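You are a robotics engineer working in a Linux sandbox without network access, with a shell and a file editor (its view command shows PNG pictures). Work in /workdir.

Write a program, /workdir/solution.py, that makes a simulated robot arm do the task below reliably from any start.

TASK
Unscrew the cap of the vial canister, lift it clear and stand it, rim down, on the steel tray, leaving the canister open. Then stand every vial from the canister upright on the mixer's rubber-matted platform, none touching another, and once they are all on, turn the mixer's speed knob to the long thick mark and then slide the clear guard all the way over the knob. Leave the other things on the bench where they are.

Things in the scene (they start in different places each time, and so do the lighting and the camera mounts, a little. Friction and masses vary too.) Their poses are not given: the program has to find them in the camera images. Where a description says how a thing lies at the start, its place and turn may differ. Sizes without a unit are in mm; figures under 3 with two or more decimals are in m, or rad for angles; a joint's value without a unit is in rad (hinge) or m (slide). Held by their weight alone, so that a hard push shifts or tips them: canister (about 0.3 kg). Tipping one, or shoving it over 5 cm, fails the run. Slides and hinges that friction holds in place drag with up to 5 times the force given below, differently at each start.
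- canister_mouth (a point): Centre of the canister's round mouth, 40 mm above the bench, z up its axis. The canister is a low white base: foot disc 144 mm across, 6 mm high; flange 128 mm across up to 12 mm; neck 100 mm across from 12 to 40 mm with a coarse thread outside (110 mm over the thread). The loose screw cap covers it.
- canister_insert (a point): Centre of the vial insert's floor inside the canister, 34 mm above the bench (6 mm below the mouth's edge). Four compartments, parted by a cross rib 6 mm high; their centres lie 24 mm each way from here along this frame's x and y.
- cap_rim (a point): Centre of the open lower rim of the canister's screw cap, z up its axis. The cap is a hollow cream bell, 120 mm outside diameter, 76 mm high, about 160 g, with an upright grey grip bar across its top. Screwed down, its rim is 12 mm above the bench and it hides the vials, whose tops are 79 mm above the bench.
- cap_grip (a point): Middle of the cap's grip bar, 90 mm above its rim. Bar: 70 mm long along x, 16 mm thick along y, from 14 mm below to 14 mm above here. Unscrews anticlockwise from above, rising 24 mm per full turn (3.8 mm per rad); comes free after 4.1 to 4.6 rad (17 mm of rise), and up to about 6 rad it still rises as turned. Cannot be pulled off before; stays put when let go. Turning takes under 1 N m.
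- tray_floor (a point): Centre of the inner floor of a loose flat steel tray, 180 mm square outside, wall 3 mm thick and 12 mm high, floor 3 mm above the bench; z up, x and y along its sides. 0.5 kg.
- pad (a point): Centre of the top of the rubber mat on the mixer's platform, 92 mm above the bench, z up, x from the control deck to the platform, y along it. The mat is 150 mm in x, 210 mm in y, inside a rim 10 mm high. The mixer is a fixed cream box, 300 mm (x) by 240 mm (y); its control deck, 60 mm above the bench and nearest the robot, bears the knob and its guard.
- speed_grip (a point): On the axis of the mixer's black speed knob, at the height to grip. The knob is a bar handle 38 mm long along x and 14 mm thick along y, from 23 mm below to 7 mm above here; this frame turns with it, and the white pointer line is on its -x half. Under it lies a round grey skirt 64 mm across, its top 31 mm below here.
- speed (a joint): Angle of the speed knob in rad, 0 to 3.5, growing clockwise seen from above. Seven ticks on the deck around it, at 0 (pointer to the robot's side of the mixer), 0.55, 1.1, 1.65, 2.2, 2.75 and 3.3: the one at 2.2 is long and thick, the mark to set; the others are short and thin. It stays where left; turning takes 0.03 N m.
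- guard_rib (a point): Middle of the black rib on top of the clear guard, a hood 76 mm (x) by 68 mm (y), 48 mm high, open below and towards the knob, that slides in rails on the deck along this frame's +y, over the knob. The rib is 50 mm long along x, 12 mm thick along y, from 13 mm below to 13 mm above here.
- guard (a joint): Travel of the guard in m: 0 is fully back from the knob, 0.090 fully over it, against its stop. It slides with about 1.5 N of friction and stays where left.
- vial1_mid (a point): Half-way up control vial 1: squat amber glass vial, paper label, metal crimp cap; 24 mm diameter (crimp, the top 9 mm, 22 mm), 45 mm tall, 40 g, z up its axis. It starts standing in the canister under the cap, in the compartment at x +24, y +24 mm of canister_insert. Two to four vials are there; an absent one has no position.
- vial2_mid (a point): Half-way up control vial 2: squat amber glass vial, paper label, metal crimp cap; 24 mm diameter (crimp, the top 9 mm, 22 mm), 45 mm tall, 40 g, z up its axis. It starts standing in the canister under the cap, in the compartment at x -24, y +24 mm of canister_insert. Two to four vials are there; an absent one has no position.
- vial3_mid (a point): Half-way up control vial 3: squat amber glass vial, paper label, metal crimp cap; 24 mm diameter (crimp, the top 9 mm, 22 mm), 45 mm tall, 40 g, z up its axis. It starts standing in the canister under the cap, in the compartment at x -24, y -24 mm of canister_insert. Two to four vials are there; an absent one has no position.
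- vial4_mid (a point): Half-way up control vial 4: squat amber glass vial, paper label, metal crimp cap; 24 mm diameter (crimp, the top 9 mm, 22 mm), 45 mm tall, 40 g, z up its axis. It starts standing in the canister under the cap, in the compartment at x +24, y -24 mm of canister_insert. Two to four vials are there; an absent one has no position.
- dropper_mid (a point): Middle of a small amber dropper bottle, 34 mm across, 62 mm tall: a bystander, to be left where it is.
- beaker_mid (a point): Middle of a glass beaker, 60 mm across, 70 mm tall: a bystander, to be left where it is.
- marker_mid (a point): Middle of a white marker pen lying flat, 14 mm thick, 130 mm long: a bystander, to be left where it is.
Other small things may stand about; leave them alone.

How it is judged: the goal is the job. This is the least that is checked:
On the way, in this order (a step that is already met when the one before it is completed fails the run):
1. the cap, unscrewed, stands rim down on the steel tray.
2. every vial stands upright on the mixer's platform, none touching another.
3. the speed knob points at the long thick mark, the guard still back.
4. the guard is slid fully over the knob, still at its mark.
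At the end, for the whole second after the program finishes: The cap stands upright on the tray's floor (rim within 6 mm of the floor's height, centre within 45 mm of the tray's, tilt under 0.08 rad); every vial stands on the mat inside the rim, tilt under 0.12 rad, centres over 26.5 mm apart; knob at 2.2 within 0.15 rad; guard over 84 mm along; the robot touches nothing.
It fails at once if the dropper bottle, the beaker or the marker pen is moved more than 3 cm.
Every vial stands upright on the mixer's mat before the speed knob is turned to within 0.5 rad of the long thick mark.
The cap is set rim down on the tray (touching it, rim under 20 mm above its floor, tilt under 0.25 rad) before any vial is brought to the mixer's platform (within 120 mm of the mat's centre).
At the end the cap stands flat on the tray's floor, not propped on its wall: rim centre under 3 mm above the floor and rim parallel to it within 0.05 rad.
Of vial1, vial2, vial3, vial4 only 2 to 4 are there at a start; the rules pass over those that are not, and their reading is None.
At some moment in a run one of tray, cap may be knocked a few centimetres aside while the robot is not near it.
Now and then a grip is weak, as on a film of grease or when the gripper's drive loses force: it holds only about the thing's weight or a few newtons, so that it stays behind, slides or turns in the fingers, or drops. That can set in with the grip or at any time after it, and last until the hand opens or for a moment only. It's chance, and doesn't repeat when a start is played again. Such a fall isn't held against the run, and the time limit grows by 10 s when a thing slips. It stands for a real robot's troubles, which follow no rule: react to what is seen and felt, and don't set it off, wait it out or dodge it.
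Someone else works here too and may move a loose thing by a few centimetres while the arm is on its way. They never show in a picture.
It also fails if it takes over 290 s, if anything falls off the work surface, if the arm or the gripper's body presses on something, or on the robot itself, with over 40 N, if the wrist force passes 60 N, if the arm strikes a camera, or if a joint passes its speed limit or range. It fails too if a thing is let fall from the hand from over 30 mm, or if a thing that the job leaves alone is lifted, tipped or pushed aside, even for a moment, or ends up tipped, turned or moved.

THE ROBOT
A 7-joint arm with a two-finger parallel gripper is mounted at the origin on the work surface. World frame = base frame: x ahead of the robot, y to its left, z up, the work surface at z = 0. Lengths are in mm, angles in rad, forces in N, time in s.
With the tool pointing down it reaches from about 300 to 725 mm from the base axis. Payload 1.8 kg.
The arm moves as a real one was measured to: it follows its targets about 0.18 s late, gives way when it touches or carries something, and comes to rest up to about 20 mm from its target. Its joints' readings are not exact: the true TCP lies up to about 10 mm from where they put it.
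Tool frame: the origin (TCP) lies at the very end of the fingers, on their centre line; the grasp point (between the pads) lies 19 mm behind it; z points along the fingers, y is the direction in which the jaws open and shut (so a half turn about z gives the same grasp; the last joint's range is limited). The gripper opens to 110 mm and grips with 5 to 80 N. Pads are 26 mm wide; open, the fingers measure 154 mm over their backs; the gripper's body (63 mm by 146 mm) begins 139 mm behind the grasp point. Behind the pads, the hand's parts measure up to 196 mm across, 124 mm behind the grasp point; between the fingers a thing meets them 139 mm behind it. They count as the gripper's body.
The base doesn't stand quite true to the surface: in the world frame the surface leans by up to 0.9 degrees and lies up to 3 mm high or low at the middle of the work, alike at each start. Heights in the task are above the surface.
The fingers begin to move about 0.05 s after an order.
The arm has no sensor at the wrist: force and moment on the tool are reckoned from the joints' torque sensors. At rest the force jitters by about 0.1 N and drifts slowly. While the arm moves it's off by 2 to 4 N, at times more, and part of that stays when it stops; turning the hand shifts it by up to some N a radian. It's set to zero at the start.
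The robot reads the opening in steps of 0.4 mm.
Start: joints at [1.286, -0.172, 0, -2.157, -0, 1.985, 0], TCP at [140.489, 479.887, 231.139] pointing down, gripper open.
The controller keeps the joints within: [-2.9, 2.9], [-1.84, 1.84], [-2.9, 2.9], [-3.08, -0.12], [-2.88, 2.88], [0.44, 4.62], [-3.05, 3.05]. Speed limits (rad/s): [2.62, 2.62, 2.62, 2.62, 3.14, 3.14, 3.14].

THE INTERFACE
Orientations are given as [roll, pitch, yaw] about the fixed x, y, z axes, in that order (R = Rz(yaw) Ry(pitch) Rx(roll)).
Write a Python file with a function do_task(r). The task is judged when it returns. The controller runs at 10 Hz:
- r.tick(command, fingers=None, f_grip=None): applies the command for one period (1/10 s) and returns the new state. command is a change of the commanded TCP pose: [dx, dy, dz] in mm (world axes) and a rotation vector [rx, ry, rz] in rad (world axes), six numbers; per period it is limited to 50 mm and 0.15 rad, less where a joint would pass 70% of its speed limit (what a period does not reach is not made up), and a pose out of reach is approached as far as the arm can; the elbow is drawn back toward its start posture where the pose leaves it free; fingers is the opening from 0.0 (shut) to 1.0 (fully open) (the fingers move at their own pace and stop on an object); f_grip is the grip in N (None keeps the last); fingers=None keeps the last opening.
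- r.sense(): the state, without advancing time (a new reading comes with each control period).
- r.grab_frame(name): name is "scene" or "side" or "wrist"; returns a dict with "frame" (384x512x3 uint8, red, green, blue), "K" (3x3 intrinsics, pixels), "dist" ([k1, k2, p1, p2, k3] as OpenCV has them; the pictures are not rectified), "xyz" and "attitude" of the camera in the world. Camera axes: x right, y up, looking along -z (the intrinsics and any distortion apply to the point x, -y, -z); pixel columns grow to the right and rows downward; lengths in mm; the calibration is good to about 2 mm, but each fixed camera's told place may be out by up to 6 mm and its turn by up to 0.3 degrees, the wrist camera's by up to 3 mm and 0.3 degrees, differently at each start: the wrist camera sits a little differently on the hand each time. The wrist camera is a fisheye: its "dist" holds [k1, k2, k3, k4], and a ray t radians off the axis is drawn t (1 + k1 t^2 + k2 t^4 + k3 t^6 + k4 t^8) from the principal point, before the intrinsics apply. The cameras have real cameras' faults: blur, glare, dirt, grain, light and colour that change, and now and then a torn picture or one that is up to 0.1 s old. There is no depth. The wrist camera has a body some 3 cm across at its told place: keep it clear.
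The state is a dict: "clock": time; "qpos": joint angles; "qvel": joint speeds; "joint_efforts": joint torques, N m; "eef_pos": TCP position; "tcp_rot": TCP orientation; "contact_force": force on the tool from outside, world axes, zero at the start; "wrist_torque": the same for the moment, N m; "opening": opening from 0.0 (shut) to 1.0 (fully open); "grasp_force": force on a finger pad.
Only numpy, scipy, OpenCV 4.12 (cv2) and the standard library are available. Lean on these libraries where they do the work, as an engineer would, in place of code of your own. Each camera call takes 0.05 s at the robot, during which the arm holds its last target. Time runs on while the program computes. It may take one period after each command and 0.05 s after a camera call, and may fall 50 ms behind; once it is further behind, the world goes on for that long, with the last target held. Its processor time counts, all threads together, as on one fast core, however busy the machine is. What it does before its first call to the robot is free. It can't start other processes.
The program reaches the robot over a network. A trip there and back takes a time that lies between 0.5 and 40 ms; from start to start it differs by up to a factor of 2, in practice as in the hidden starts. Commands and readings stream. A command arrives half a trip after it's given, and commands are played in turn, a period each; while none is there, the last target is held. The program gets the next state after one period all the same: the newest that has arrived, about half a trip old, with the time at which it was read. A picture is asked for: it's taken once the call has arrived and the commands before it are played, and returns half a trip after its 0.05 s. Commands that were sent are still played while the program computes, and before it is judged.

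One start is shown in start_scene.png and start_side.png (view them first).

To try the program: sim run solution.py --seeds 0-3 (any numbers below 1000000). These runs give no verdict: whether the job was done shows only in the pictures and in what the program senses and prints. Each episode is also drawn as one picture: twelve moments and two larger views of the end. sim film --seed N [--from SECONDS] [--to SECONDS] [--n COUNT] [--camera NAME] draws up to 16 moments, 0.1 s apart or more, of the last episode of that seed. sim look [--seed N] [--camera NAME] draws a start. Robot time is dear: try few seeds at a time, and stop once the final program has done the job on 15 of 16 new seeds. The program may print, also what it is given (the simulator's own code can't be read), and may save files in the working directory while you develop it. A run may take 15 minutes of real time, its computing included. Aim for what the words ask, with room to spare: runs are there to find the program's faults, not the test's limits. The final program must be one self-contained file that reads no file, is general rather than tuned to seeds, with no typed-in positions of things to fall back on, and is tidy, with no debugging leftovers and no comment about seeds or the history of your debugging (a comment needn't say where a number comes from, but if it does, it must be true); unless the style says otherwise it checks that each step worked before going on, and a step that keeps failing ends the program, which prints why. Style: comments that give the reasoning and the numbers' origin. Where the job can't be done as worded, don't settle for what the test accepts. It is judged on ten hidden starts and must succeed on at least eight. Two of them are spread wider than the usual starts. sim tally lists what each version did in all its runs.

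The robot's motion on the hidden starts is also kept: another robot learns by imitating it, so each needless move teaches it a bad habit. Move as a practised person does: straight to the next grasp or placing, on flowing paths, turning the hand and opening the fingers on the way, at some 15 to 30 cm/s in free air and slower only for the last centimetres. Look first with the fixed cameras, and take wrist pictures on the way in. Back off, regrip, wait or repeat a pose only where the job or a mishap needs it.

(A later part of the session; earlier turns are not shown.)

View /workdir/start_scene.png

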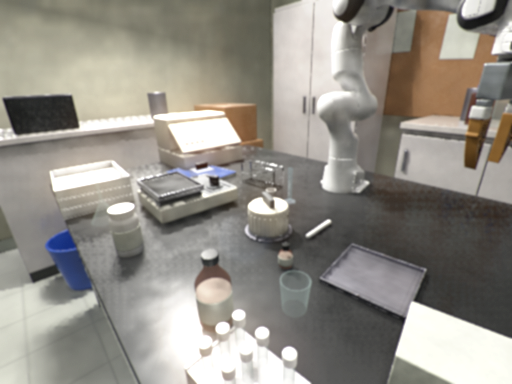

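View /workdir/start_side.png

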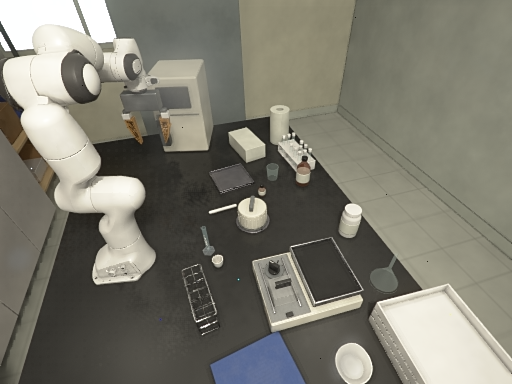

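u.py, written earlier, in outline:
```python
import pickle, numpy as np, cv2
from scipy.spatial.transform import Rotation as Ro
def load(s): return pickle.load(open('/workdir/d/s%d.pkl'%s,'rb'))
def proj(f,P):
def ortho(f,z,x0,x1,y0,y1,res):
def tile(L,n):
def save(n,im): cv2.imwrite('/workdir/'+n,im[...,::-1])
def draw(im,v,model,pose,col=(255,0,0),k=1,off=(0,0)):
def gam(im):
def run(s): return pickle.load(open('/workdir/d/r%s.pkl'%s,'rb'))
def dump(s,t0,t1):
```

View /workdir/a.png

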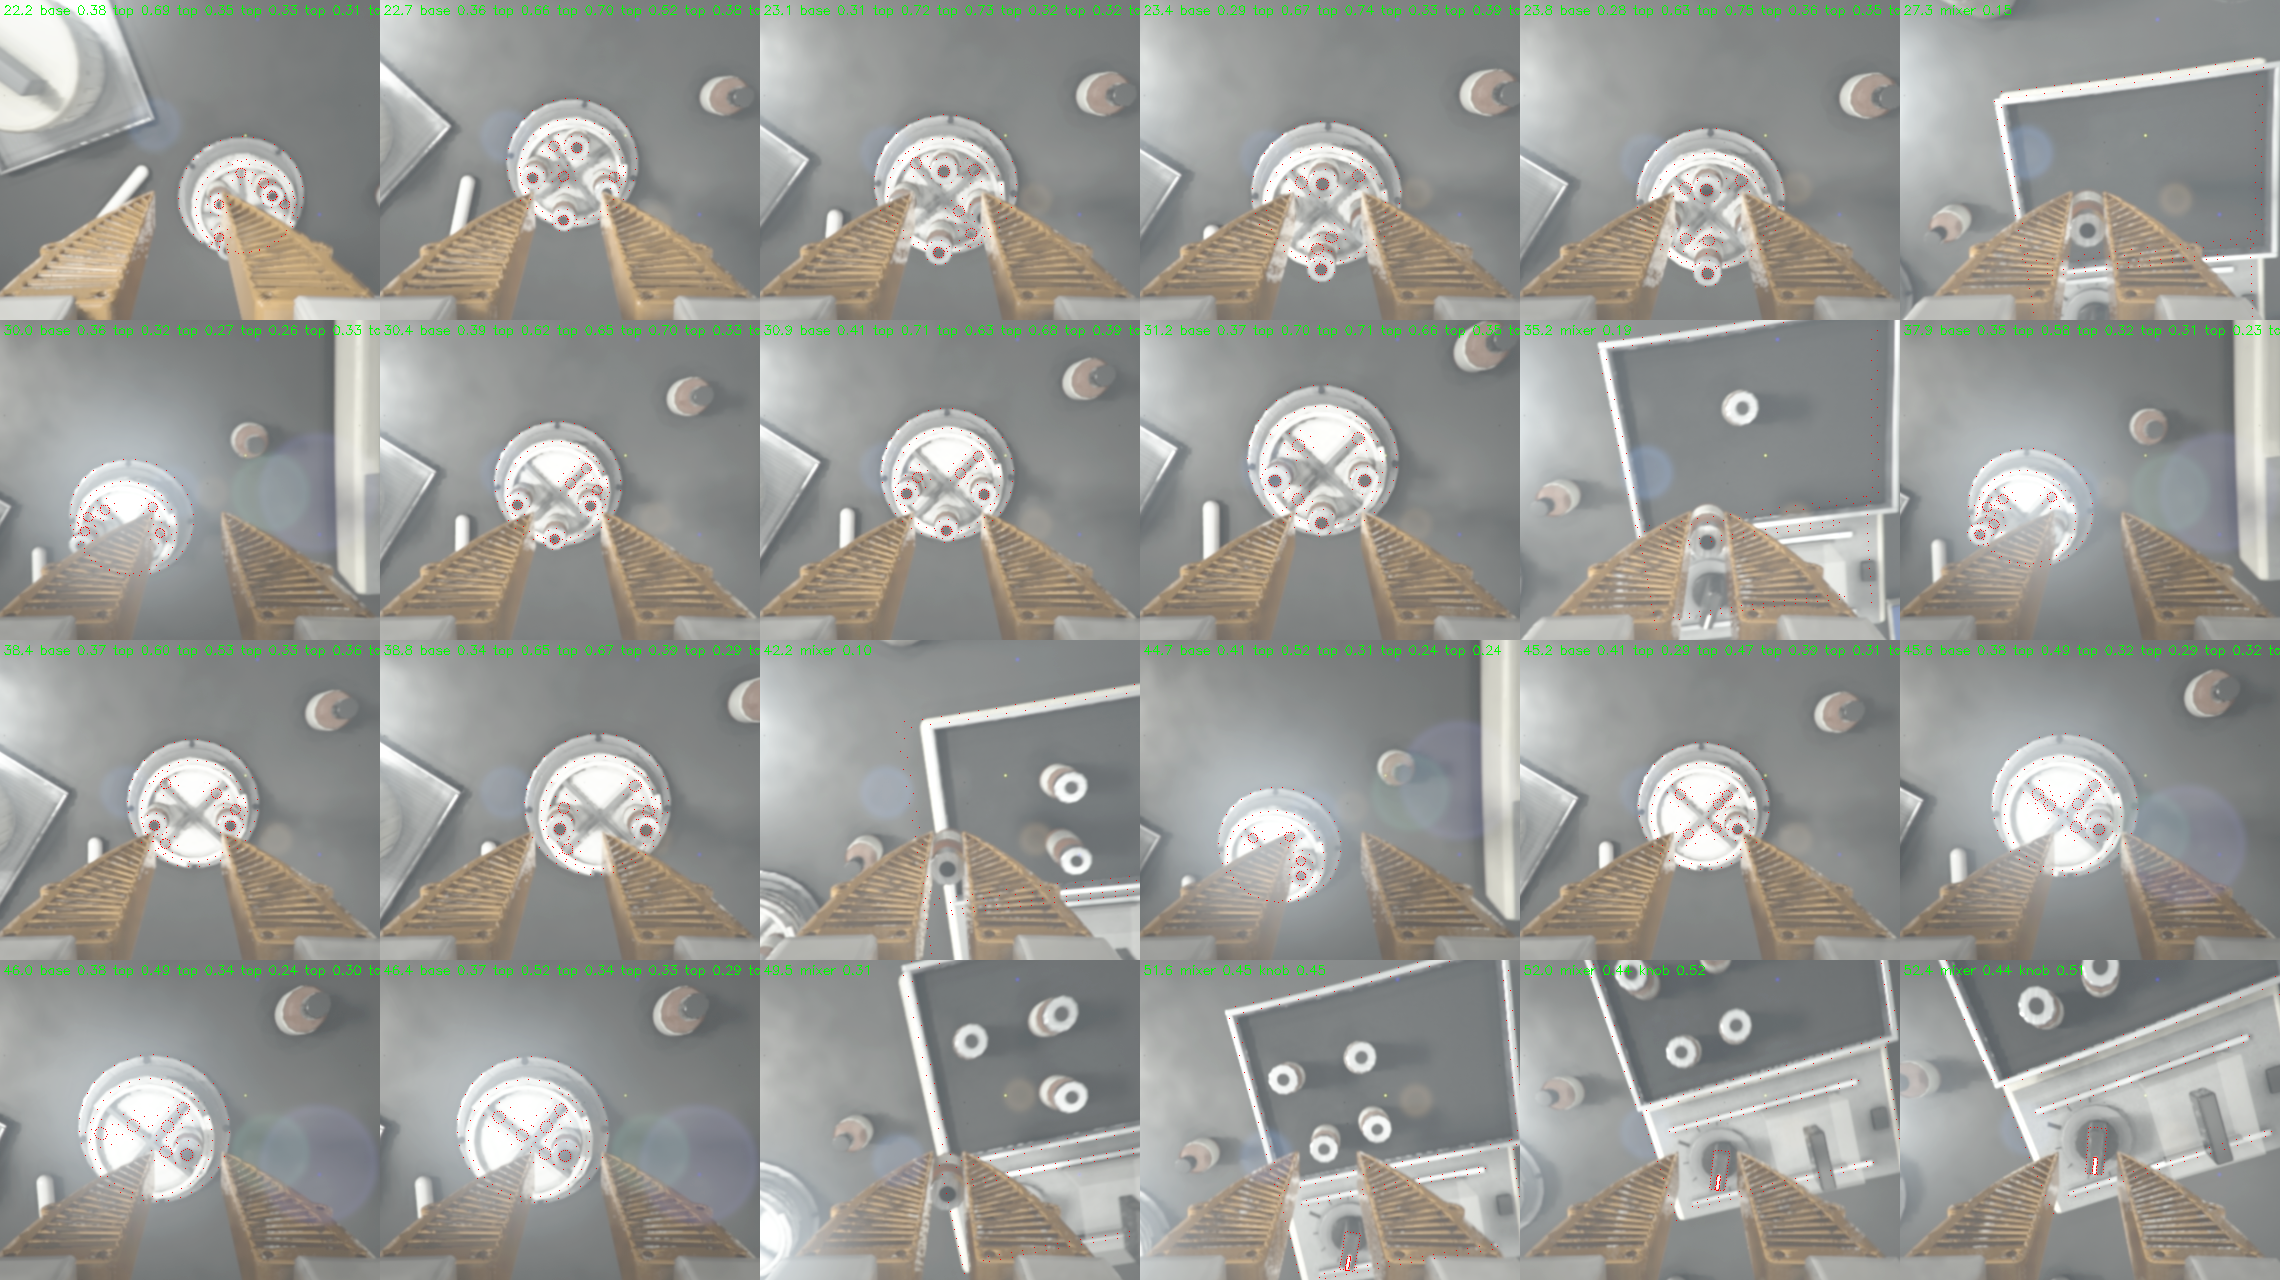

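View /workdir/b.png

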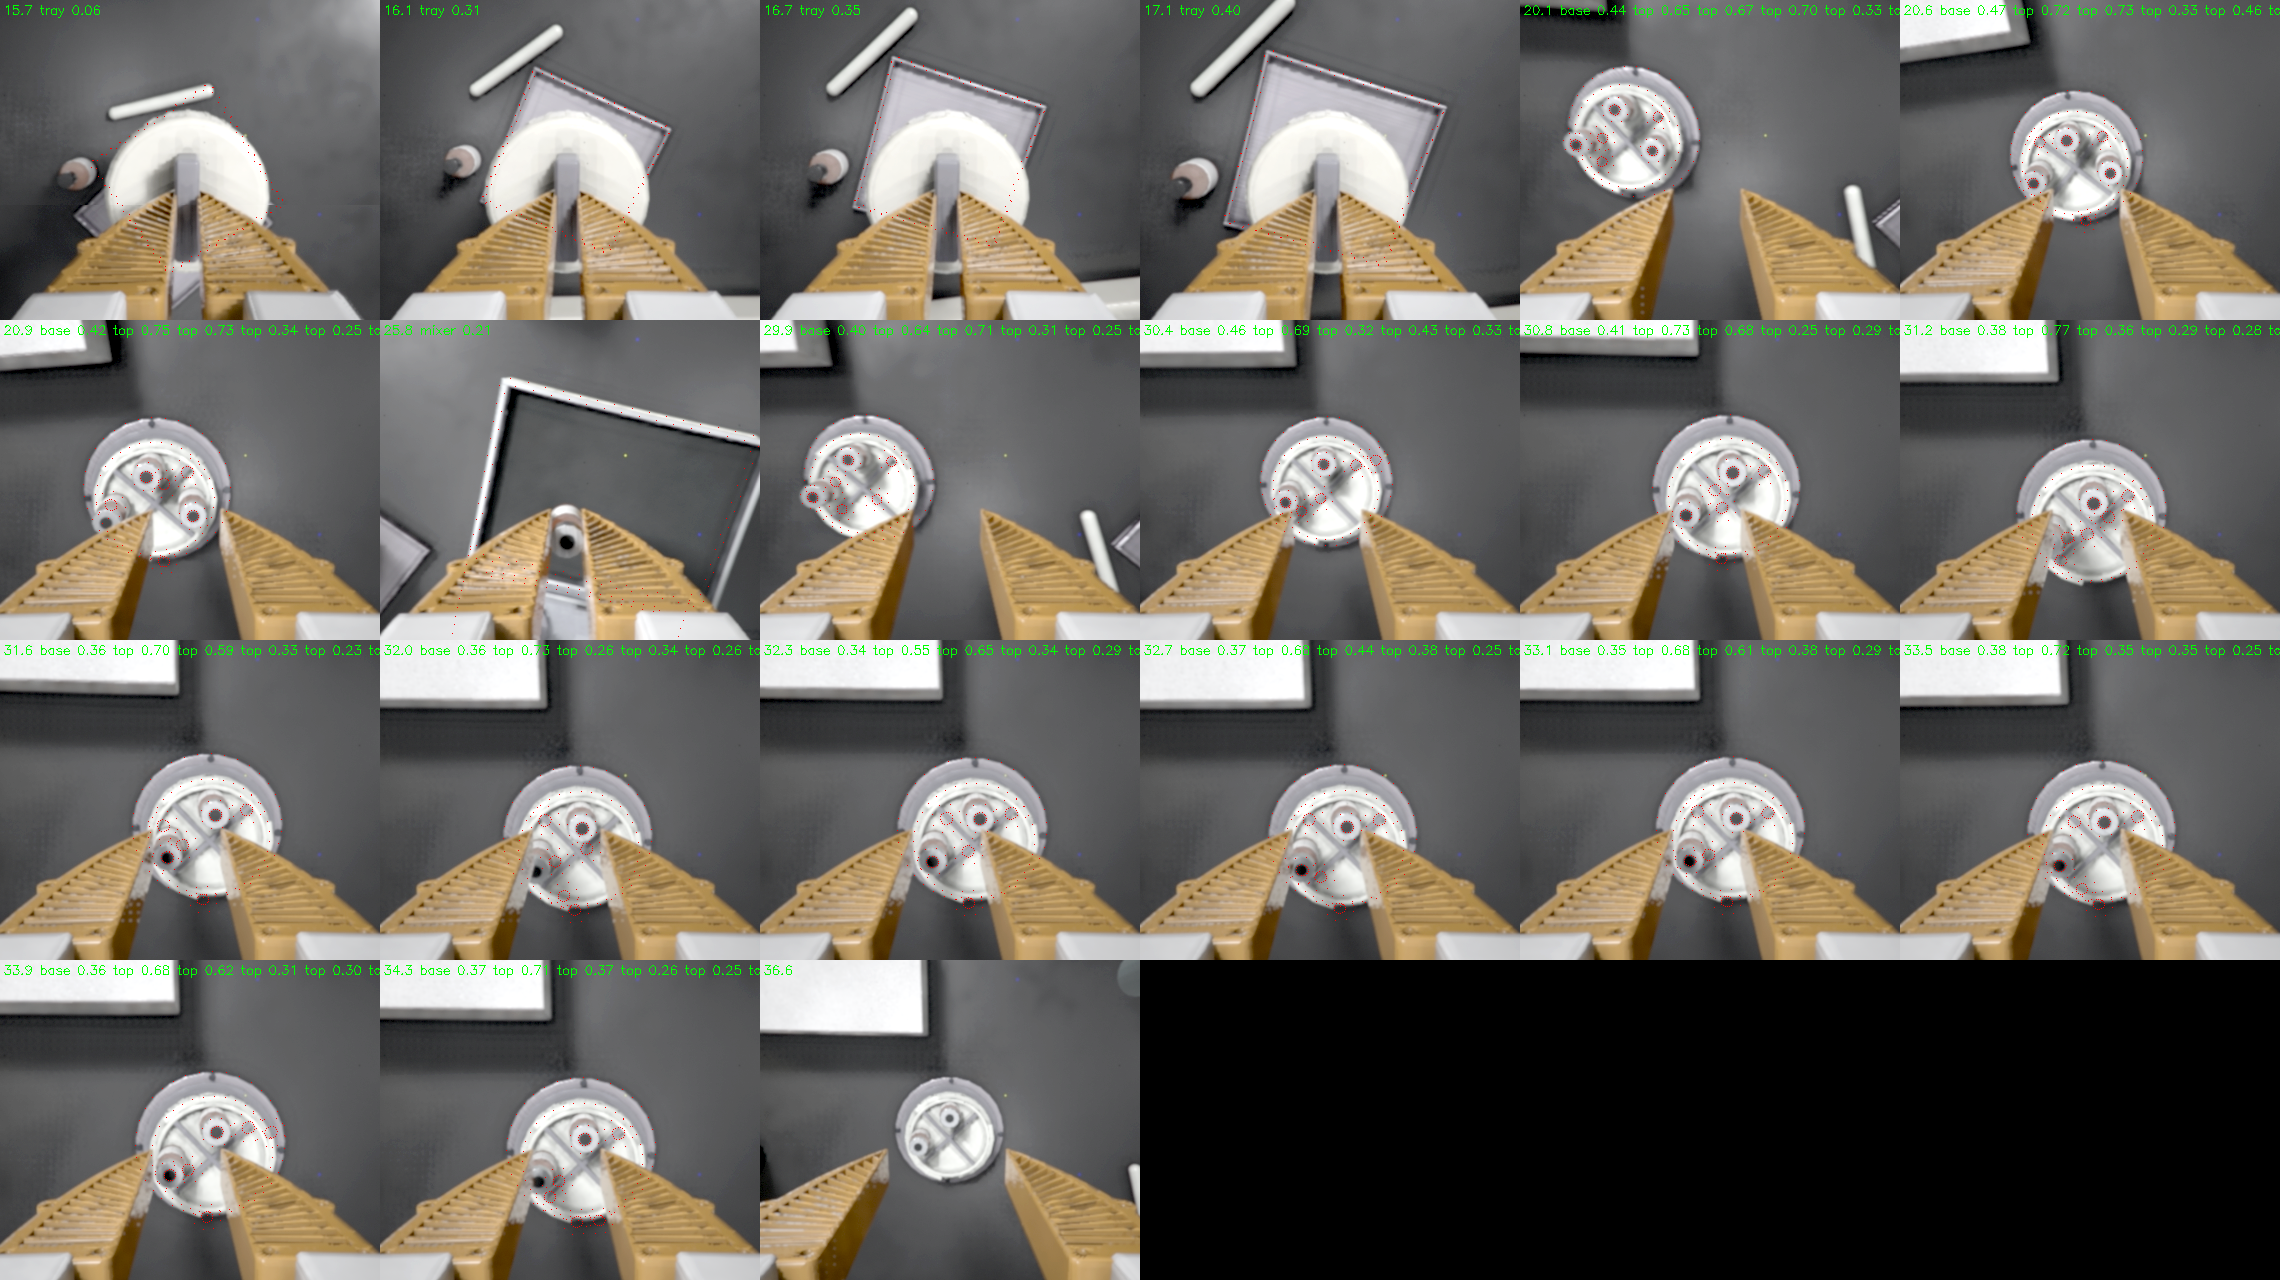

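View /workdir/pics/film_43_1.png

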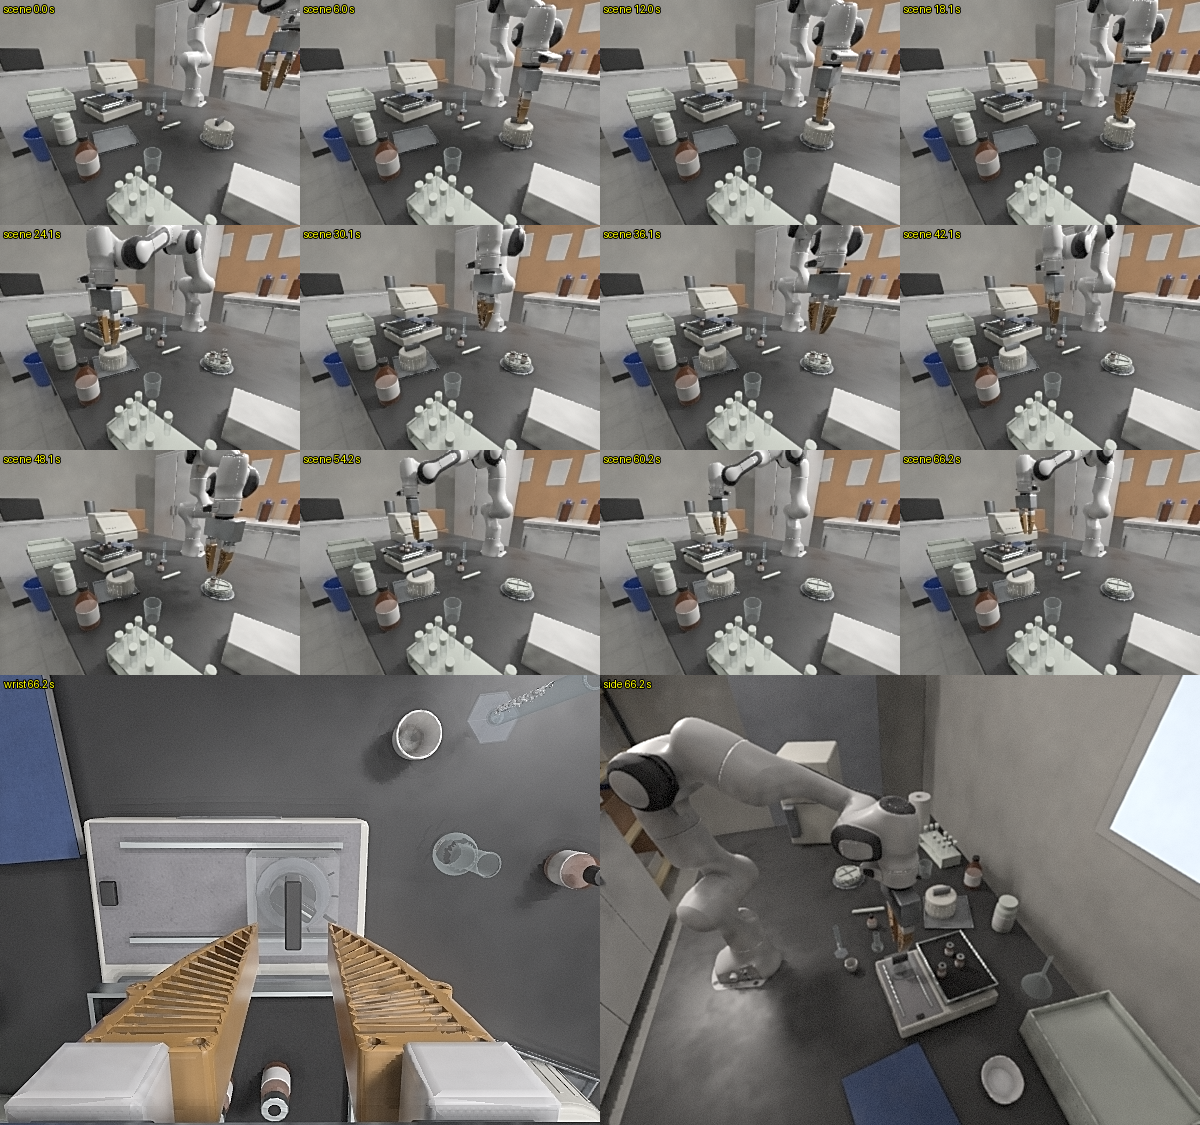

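```bash
cd /workdir; cat > t5.py <<'E'
from u import *
exec(open('v.py').read()+open('models.py').read())
from scipy.optimize import minimize
def views(s,name):
    log,fr,fits=run(s)
    for n,k,xyz,m,p,sc in fits:
        if n==name:
            f=fr[k];v=View(f);v.xyz=xyz;st=f['s'];R=Ro.from_euler('xyz',st['tcp_rot']).as_matrix()*[1,-1,-1]
            for sg in(1,-1): v.hide(np.array([(x,sg*(55*st['opening']+y),z) for x in(-16,17) for y,z in((-2,-2),(3,-2),(-2,110),(48,110))])@R.T+st['eef_pos'])
            yield v,p,sc,st
if __name__=='__main__':
  r=np.hypot(*np.mgrid[-8:9,-8:9]);T=np.clip((r-4.5)/2,-.5,.5).astype(np.float32)
  for s in range(4):
    for v,p,sc,st in views(s,'base'):
        g=np.arange(-52,53.);P=(p[:3]+grid(g,g,79)).reshape(105,105,3);u,w=v.project(P)
        m=cv2.matchTemplate(cv2.remap(v.grey,u,w,1),T,cv2.TM_CCOEFF_NORMED)*cv2.remap(v.clear,u,w,0)[8:-8,8:-8]
        Q=np.c_[P[8:-8,8:-8].reshape(-1,3),m.ravel()];print(s,'%.1f'%st['clock'],' '.join('%.2f(%d)'%(q[3],apart(q,p)) for q in peaks(Q,m.ravel(),15,5)))
  D=[]
  for s in range(3):
    good=[p for v,p,sc,st in views(s,'mixer')][-1]
    for v,p,sc,st in views(s,'mixer'):
        p,sc=search([v],MIXER_NEAR[::2],around(good+[5,7,-9,.02],24,4,(-.04,0,.04),np.arange(-18,19,6)),(2,2,4,.012),blur=1,count=2)[0];print(s,st['clock'],p,sc)
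        if sc>.27 and apart(st['eef_pos'],to_world(p,-154,54))<95 and st['clock']<63:D.append((v,p))
  for z in(101,105,109,113):
    for rc,ln in((12,14),(11,14),(10,14),(11,12),(10,16)):
      K=np.vstack([rect(-rc,0,z,ln,3.2,1,1.2),rect(0,0,z,38,14,0,3)]);o=[]
      for v,p in D:
        sp=around(np.r_[to_world(p,-154,56),p[2:]],3,1.5,-np.arange(0,2.6,.06));q,sc=refine([v],K,sp[v.score(K,sp).argmax()],(.7,.7,0,.03),(0,0))
        if sc>.35:o.append(np.r_[to_local(p,q),sc,p[3]-q[3]])
      o=np.array(o);print(z,rc,ln,o.mean(0)[:3],o.std(0)[:2],o[:,3])
E
python3 t5.py
```

```text
0 24.4 0.98(36) 0.96(32) 0.96(33) 0.95(34) 0.66(30)
0 24.9 0.98(32) 0.97(32) 0.97(35) 0.94(34) 0.61(37)
0 25.2 0.97(32) 0.97(35) 0.97(32) 0.95(34) 0.58(27)
0 32.5 0.85(41) 0.83(32) 0.72(34) 0.69(23) 0.60(19)
0 32.9 0.96(32) 0.95(32) 0.89(34) 0.74(33) 0.60(44)
0 33.4 0.97(32) 0.96(32) 0.92(34) 0.66(32) 0.55(39)
0 33.8 0.98(32) 0.97(32) 0.90(34) 0.70(40) 0.64(45)
0 41.2 0.87(32) 0.83(40) 0.75(34) 0.68(25) 0.59(18)
0 41.7 0.96(32) 0.91(34) 0.62(32) 0.57(44) 0.57(41)
0 42.1 0.96(32) 0.69(28) 0.53(45) 0.52(46) 0.51(45)
0 42.5 0.91(34) 0.65(27) 0.55(47) 0.50(14) 0.49(39)
0 49.7 0.74(34) 0.63(24) 0.61(23) 0.57(40) 0.54(48)
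0 50.1 0.90(34) 0.63(32) 0.61(41) 0.59(32) 0.58(22)
0 50.6 0.95(34) 0.62(23) 0.61(40) 0.57(42) 0.57(33)
0 51.0 0.97(34) 0.64(40) 0.58(45) 0.54(26) 0.51(29)
1 25.9 0.70(47) 0.49(55) 0.44(43) 0.43(34) 0.42(45)
1 26.2 0.88(31) 0.87(34) 0.65(43) 0.65(41) 0.64(3)
1 26.7 0.92(36) 0.89(32) 0.88(34) 0.69(39) 0.69(42)
1 27.1 0.91(35) 0.90(33) 0.85(34) 0.66(38) 0.61(41)
1 35.8 0.52(44) 0.42(47) 0.40(30) 0.35(59) 0.35(37)
1 36.1 0.92(34) 0.92(32) 0.64(35) 0.62(44) 0.59(31)
1 36.6 0.89(34) 0.89(33) 0.61(43) 0.57(13) 0.54(11)
1 37.0 0.87(34) 0.80(33) 0.62(42) 0.59(44) 0.50(27)
1 37.4 0.88(32) 0.64(46) 0.61(34) 0.49(13) 0.46(23)
1 37.7 0.86(34) 0.68(42) 0.67(33) 0.62(45) 0.47(48)
1 38.1 0.85(34) 0.76(32) 0.64(45) 0.51(45) 0.50(29)
1 38.5 0.84(34) 0.66(32) 0.63(42) 0.58(45) 0.46(15)
1 46.9 0.92(31) 0.85(42) 0.54(48) 0.45(48) 0.43(28)
1 47.4 0.90(32) 0.68(45) 0.66(42) 0.57(35) 0.57(18)
1 47.8 0.89(32) 0.66(45) 0.55(14) 0.55(24) 0.54(37)
2 22.2 0.94(33) 0.63(34) 0.62(44) 0.62(35) 0.60(50)
2 22.7 0.97(32) 0.94(35) 0.92(37) 0.63(9) 0.63(38)
2 23.1 0.95(33) 0.91(36) 0.62(43) 0.62(29) 0.58(9)
2 23.4 0.93(36) 0.87(33) 0.64(25) 0.64(27) 0.55(45)
2 23.8 0.90(36) 0.83(32) 0.64(27) 0.58(45) 0.56(13)
2 30.0 0.59(44) 0.53(45) 0.50(27) 0.47(39) 0.39(41)
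2 30.4 0.96(36) 0.95(32) 0.92(35) 0.60(40) 0.59(31)
2 30.9 0.96(32) 0.96(36) 0.94(36) 0.59(39) 0.56(40)
2 31.2 0.96(36) 0.95(32) 0.89(36) 0.59(38) 0.54(33)
2 37.9 0.89(36) 0.55(44) 0.55(48) 0.52(24) 0.50(43)
2 38.4 0.92(32) 0.90(36) 0.59(39) 0.56(31) 0.56(41)
2 38.8 0.96(35) 0.86(33) 0.56(36) 0.55(10) 0.55(39)
2 44.7 0.89(31) 0.60(44) 0.53(46) 0.47(43) 0.44(41)
2 45.2 0.86(31) 0.57(39) 0.52(36) 0.50(31) 0.50(37)
2 45.6 0.73(32) 0.58(43) 0.56(41) 0.52(33) 0.51(41)
2 46.0 0.72(31) 0.56(43) 0.51(32) 0.50(35) 0.48(16)
2 46.4 0.74(32) 0.56(44) 0.55(31) 0.50(35) 0.49(17)
3 20.1 0.95(31) 0.94(33) 0.92(34) 0.64(17) 0.60(46)
3 20.6 0.96(33) 0.96(34) 0.95(31) 0.60(22) 0.55(43)
3 20.9 0.96(33) 0.93(31) 0.80(35) 0.56(45) 0.51(38)
3 29.9 0.94(31) 0.92(34) 0.63(13) 0.58(48) 0.52(29)
3 30.4 0.95(31) 0.61(20) 0.56(41) 0.55(44) 0.54(36)
3 30.8 0.96(32) 0.93(34) 0.56(19) 0.55(41) 0.51(21)
3 31.2 0.95(32) 0.57(18) 0.55(23) 0.53(45) 0.44(36)
3 31.6 0.95(32) 0.83(35) 0.59(20) 0.57(16) 0.54(42)
3 32.0 0.94(32) 0.82(33) 0.60(19) 0.56(24) 0.54(44)
3 32.3 0.95(32) 0.78(35) 0.60(20) 0.54(43) 0.51(28)
3 32.7 0.95(32) 0.86(34) 0.62(19) 0.55(44) 0.48(19)
3 33.1 0.96(32) 0.85(35) 0.59(43) 0.58(20) 0.48(45)
3 33.5 0.95(32) 0.87(34) 0.61(19) 0.53(43) 0.52(19)
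3 33.9 0.95(32) 0.84(35) 0.61(20) 0.60(25) 0.53(41)
3 34.3 0.96(32) 0.84(33) 0.61(19) 0.56(43) 0.45(25)
0 29.425 [ 613.25 -306.25   11.      0.  ] 0.25366783142089844
0 37.6417 [ 613.25 -308.     12.      0.  ] 0.3365958302291398
0 46.3583 [ 612.5  -305.75   12.     -0.  ] 0.3023649982570373
0 55.075 [ 612.75 -308.     12.     -0.  ] 0.39425254113895375
0 57.0583 [ 612.5  -308.75    9.5    -0.  ] 0.40135114217541884
0 57.4417 [ 612.75 -309.5    11.5     0.  ] 0.4446364333949138
0 57.825 [ 613.   -309.75   11.      0.01] 0.44776719870026577
0 62.2083 [ 615.25 -311.25    9.      0.01] 0.32746407420364854
0 62.2083 [ 615.25 -311.25    9.      0.01] 0.32746407420364854
0 62.5917 [ 616.25 -310.75    7.5     0.01] 0.2930221360983308
0 62.5917 [ 616.25 -310.75    7.5     0.01] 0.2930221360983308
0 66.975 [ 614.75 -310.5    11.5     0.01] 0.35366758366221007
0 66.975 [ 614.75 -310.5    11.5     0.01] 0.35366758366221007
1 31.9667 [ 598.   -270.25   14.      0.03] 0.3468371912376168
1 43.3583 [ 598.   -271.75   13.5     0.03] 0.37408809071963595
1 52.375 [ 599.75 -286.    -13.      0.02] 0.22606690396967621
1 54.15 [ 596.75 -270.75   12.      0.04] 0.3908112909376007
1 54.525 [ 597.5  -273.     14.      0.03] 0.4395532509715287
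1 55.2 [ 596.25 -270.25    5.5     0.03] 0.36158599066980107
1 59.775 [ 599.25 -274.75   10.      0.04] 0.33198012519128545
1 59.775 [ 599.25 -274.75   10.      0.04] 0.33198012519128545
1 60.15 [ 599.5  -273.5     9.5     0.05] 0.304203426715025
1 60.15 [ 599.5  -273.5     9.5     0.05] 0.304203426715025
1 64.7333 [ 598.5  -274.25   12.5     0.04] 0.35631285991865336
1 64.7333 [ 598.5  -274.25   12.5     0.04] 0.35631285991865336
2 27.3 [ 647.   -264.5    12.      0.04] 0.26476976060375723
2 35.2167 [ 643.5  -267.     11.5     0.04] 0.36961305755929846
2 42.25 [ 642.75 -264.25   13.      0.04] 0.22043418884277344
2 49.55 [ 642.25 -265.5    12.      0.05] 0.2957203461951816
2 51.6333 [ 642.5  -267.      9.5     0.04] 0.4565839865772994
2 52.0167 [ 642.75 -269.25   10.5     0.04] 0.4443083301032941
2 52.4 [ 643.   -269.5    10.5     0.04] 0.434993350628725
2 56.6833 [ 645.75 -269.      7.5     0.05] 0.30685344184796837
2 56.6833 [ 645.75 -269.      7.5     0.05] 0.30685344184796837
2 57.0667 [ 646.75 -270.      6.      0.05] 0.2795990029561151
2 57.0667 [ 646.75 -270.      6.      0.05] 0.2795990029561151
2 61.65 [ 645.   -269.      9.      0.05] 0.3350031744573534
2 61.65 [ 645.   -269.      9.      0.05] 0.3350031744573534
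101 12 14 [-153.61   56.33    0.48] [0.74 1.63] [0.35 0.34 2.15 2.15 1.02 0.88 2.23 2.23 0.37 0.39 2.19 2.19]
101 11 14 [-153.6    56.67    0.48] [0.8  1.47] [0.35 0.36 2.15 2.15 1.03 0.91 2.1  2.1  0.37 0.39 2.18 2.18]
101 10 14 [-153.78   57.36    0.49] [1.2  1.39] [0.35 0.36 2.14 2.14 1.02 0.88 2.1  2.1  0.37 0.39 2.17 2.17]
101 11 12 [-154.     56.72    0.46] [0.94 1.13] [0.33 0.36 2.15 2.15 1.05 0.88 2.12 2.12 0.37 0.39 2.18 2.18]
101 10 16 [-153.91   57.5     0.48] [1.31 1.27] [0.33 0.36 2.14 2.14 1.02 0.88 2.1  2.1  0.37 0.39 2.19 2.19]
105 12 14 [-153.53   55.34    0.48] [1.86 1.39] [0.34 0.36 2.13 2.13 1.03 0.9  2.22 2.22 0.37 0.4  2.19 2.19]
105 11 14 [-153.51   55.67    0.48] [1.34 1.34] [0.34 0.36 2.15 2.15 1.03 0.9  2.1  2.1  0.37 0.39 2.19 2.19]
105 10 14 [-153.67   56.38    0.48] [0.75 1.11] [0.35 0.36 2.13 2.13 1.03 0.9  2.1  2.1  0.37 0.39 2.16 2.16]
105 11 12 [-153.83   55.72    0.46] [1.64 1.41] [0.34 0.34 2.15 2.15 1.04 0.9  2.22 2.22 0.37 0.4  2.25 2.25]
105 10 16 [-153.77   56.49    0.47] [0.82 0.98] [0.33 0.36 2.13 2.13 1.02 0.9  2.12 2.12 0.37 0.39 2.19 2.19]
109 12 14 [-153.33   54.38    0.48] [3.27 1.1 ] [0.35 0.34 2.15 2.15 1.05 0.81 2.22 2.22 0.37 0.4  2.13 2.13]
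109 11 14 [-153.72   54.85    0.48] [2.69 1.22] [0.35 0.36 2.15 2.15 1.03 0.92 2.22 2.22 0.37 0.4  2.19 2.19]
109 10 14 [-153.91   55.48    0.47] [2.11 0.92] [0.35 0.36 2.15 2.15 1.06 0.81 2.22 2.22 0.39 0.39 2.19 2.19]
109 11 12 [-153.81   54.88    0.46] [2.83 1.37] [0.35 0.36 2.15 2.15 1.05 0.92 2.23 2.23 0.39 0.4  2.25 2.25]
109 10 16 [-154.12   55.51    0.46] [2.17 0.91] [0.35 0.36 2.15 2.15 1.03 0.9  2.22 2.22 0.39 0.39 2.21 2.21]
113 12 14 [-153.47   54.13    0.47] [4.5  2.88] [0.35 0.31 2.15 2.15 1.44 1.03 0.81 2.22 2.22 0.39 0.4  2.12 2.12]
113 11 14 [-153.32   53.8     0.47] [3.98 1.1 ] [0.35 0.31 2.13 2.13 1.03 0.92 2.22 2.22 0.39 0.4  2.08 2.08]
113 10 14 [-153.8    54.38    0.47] [3.7  0.79] [0.35 0.36 2.15 2.15 1.05 0.82 2.22 2.22 0.39 0.4  2.2  2.2 ]
113 11 12 [-153.44   53.63    0.45] [4.19 1.08] [0.35 0.31 2.15 2.15 1.05 0.86 2.22 2.22 0.39 0.4  2.1  2.1 ]
113 10 16 [-153.91   54.45    0.45] [3.7  0.86] [0.35 0.36 2.13 2.13 1.05 0.82 2.22 2.22 0.39 0.39 2.23 2.23]
```

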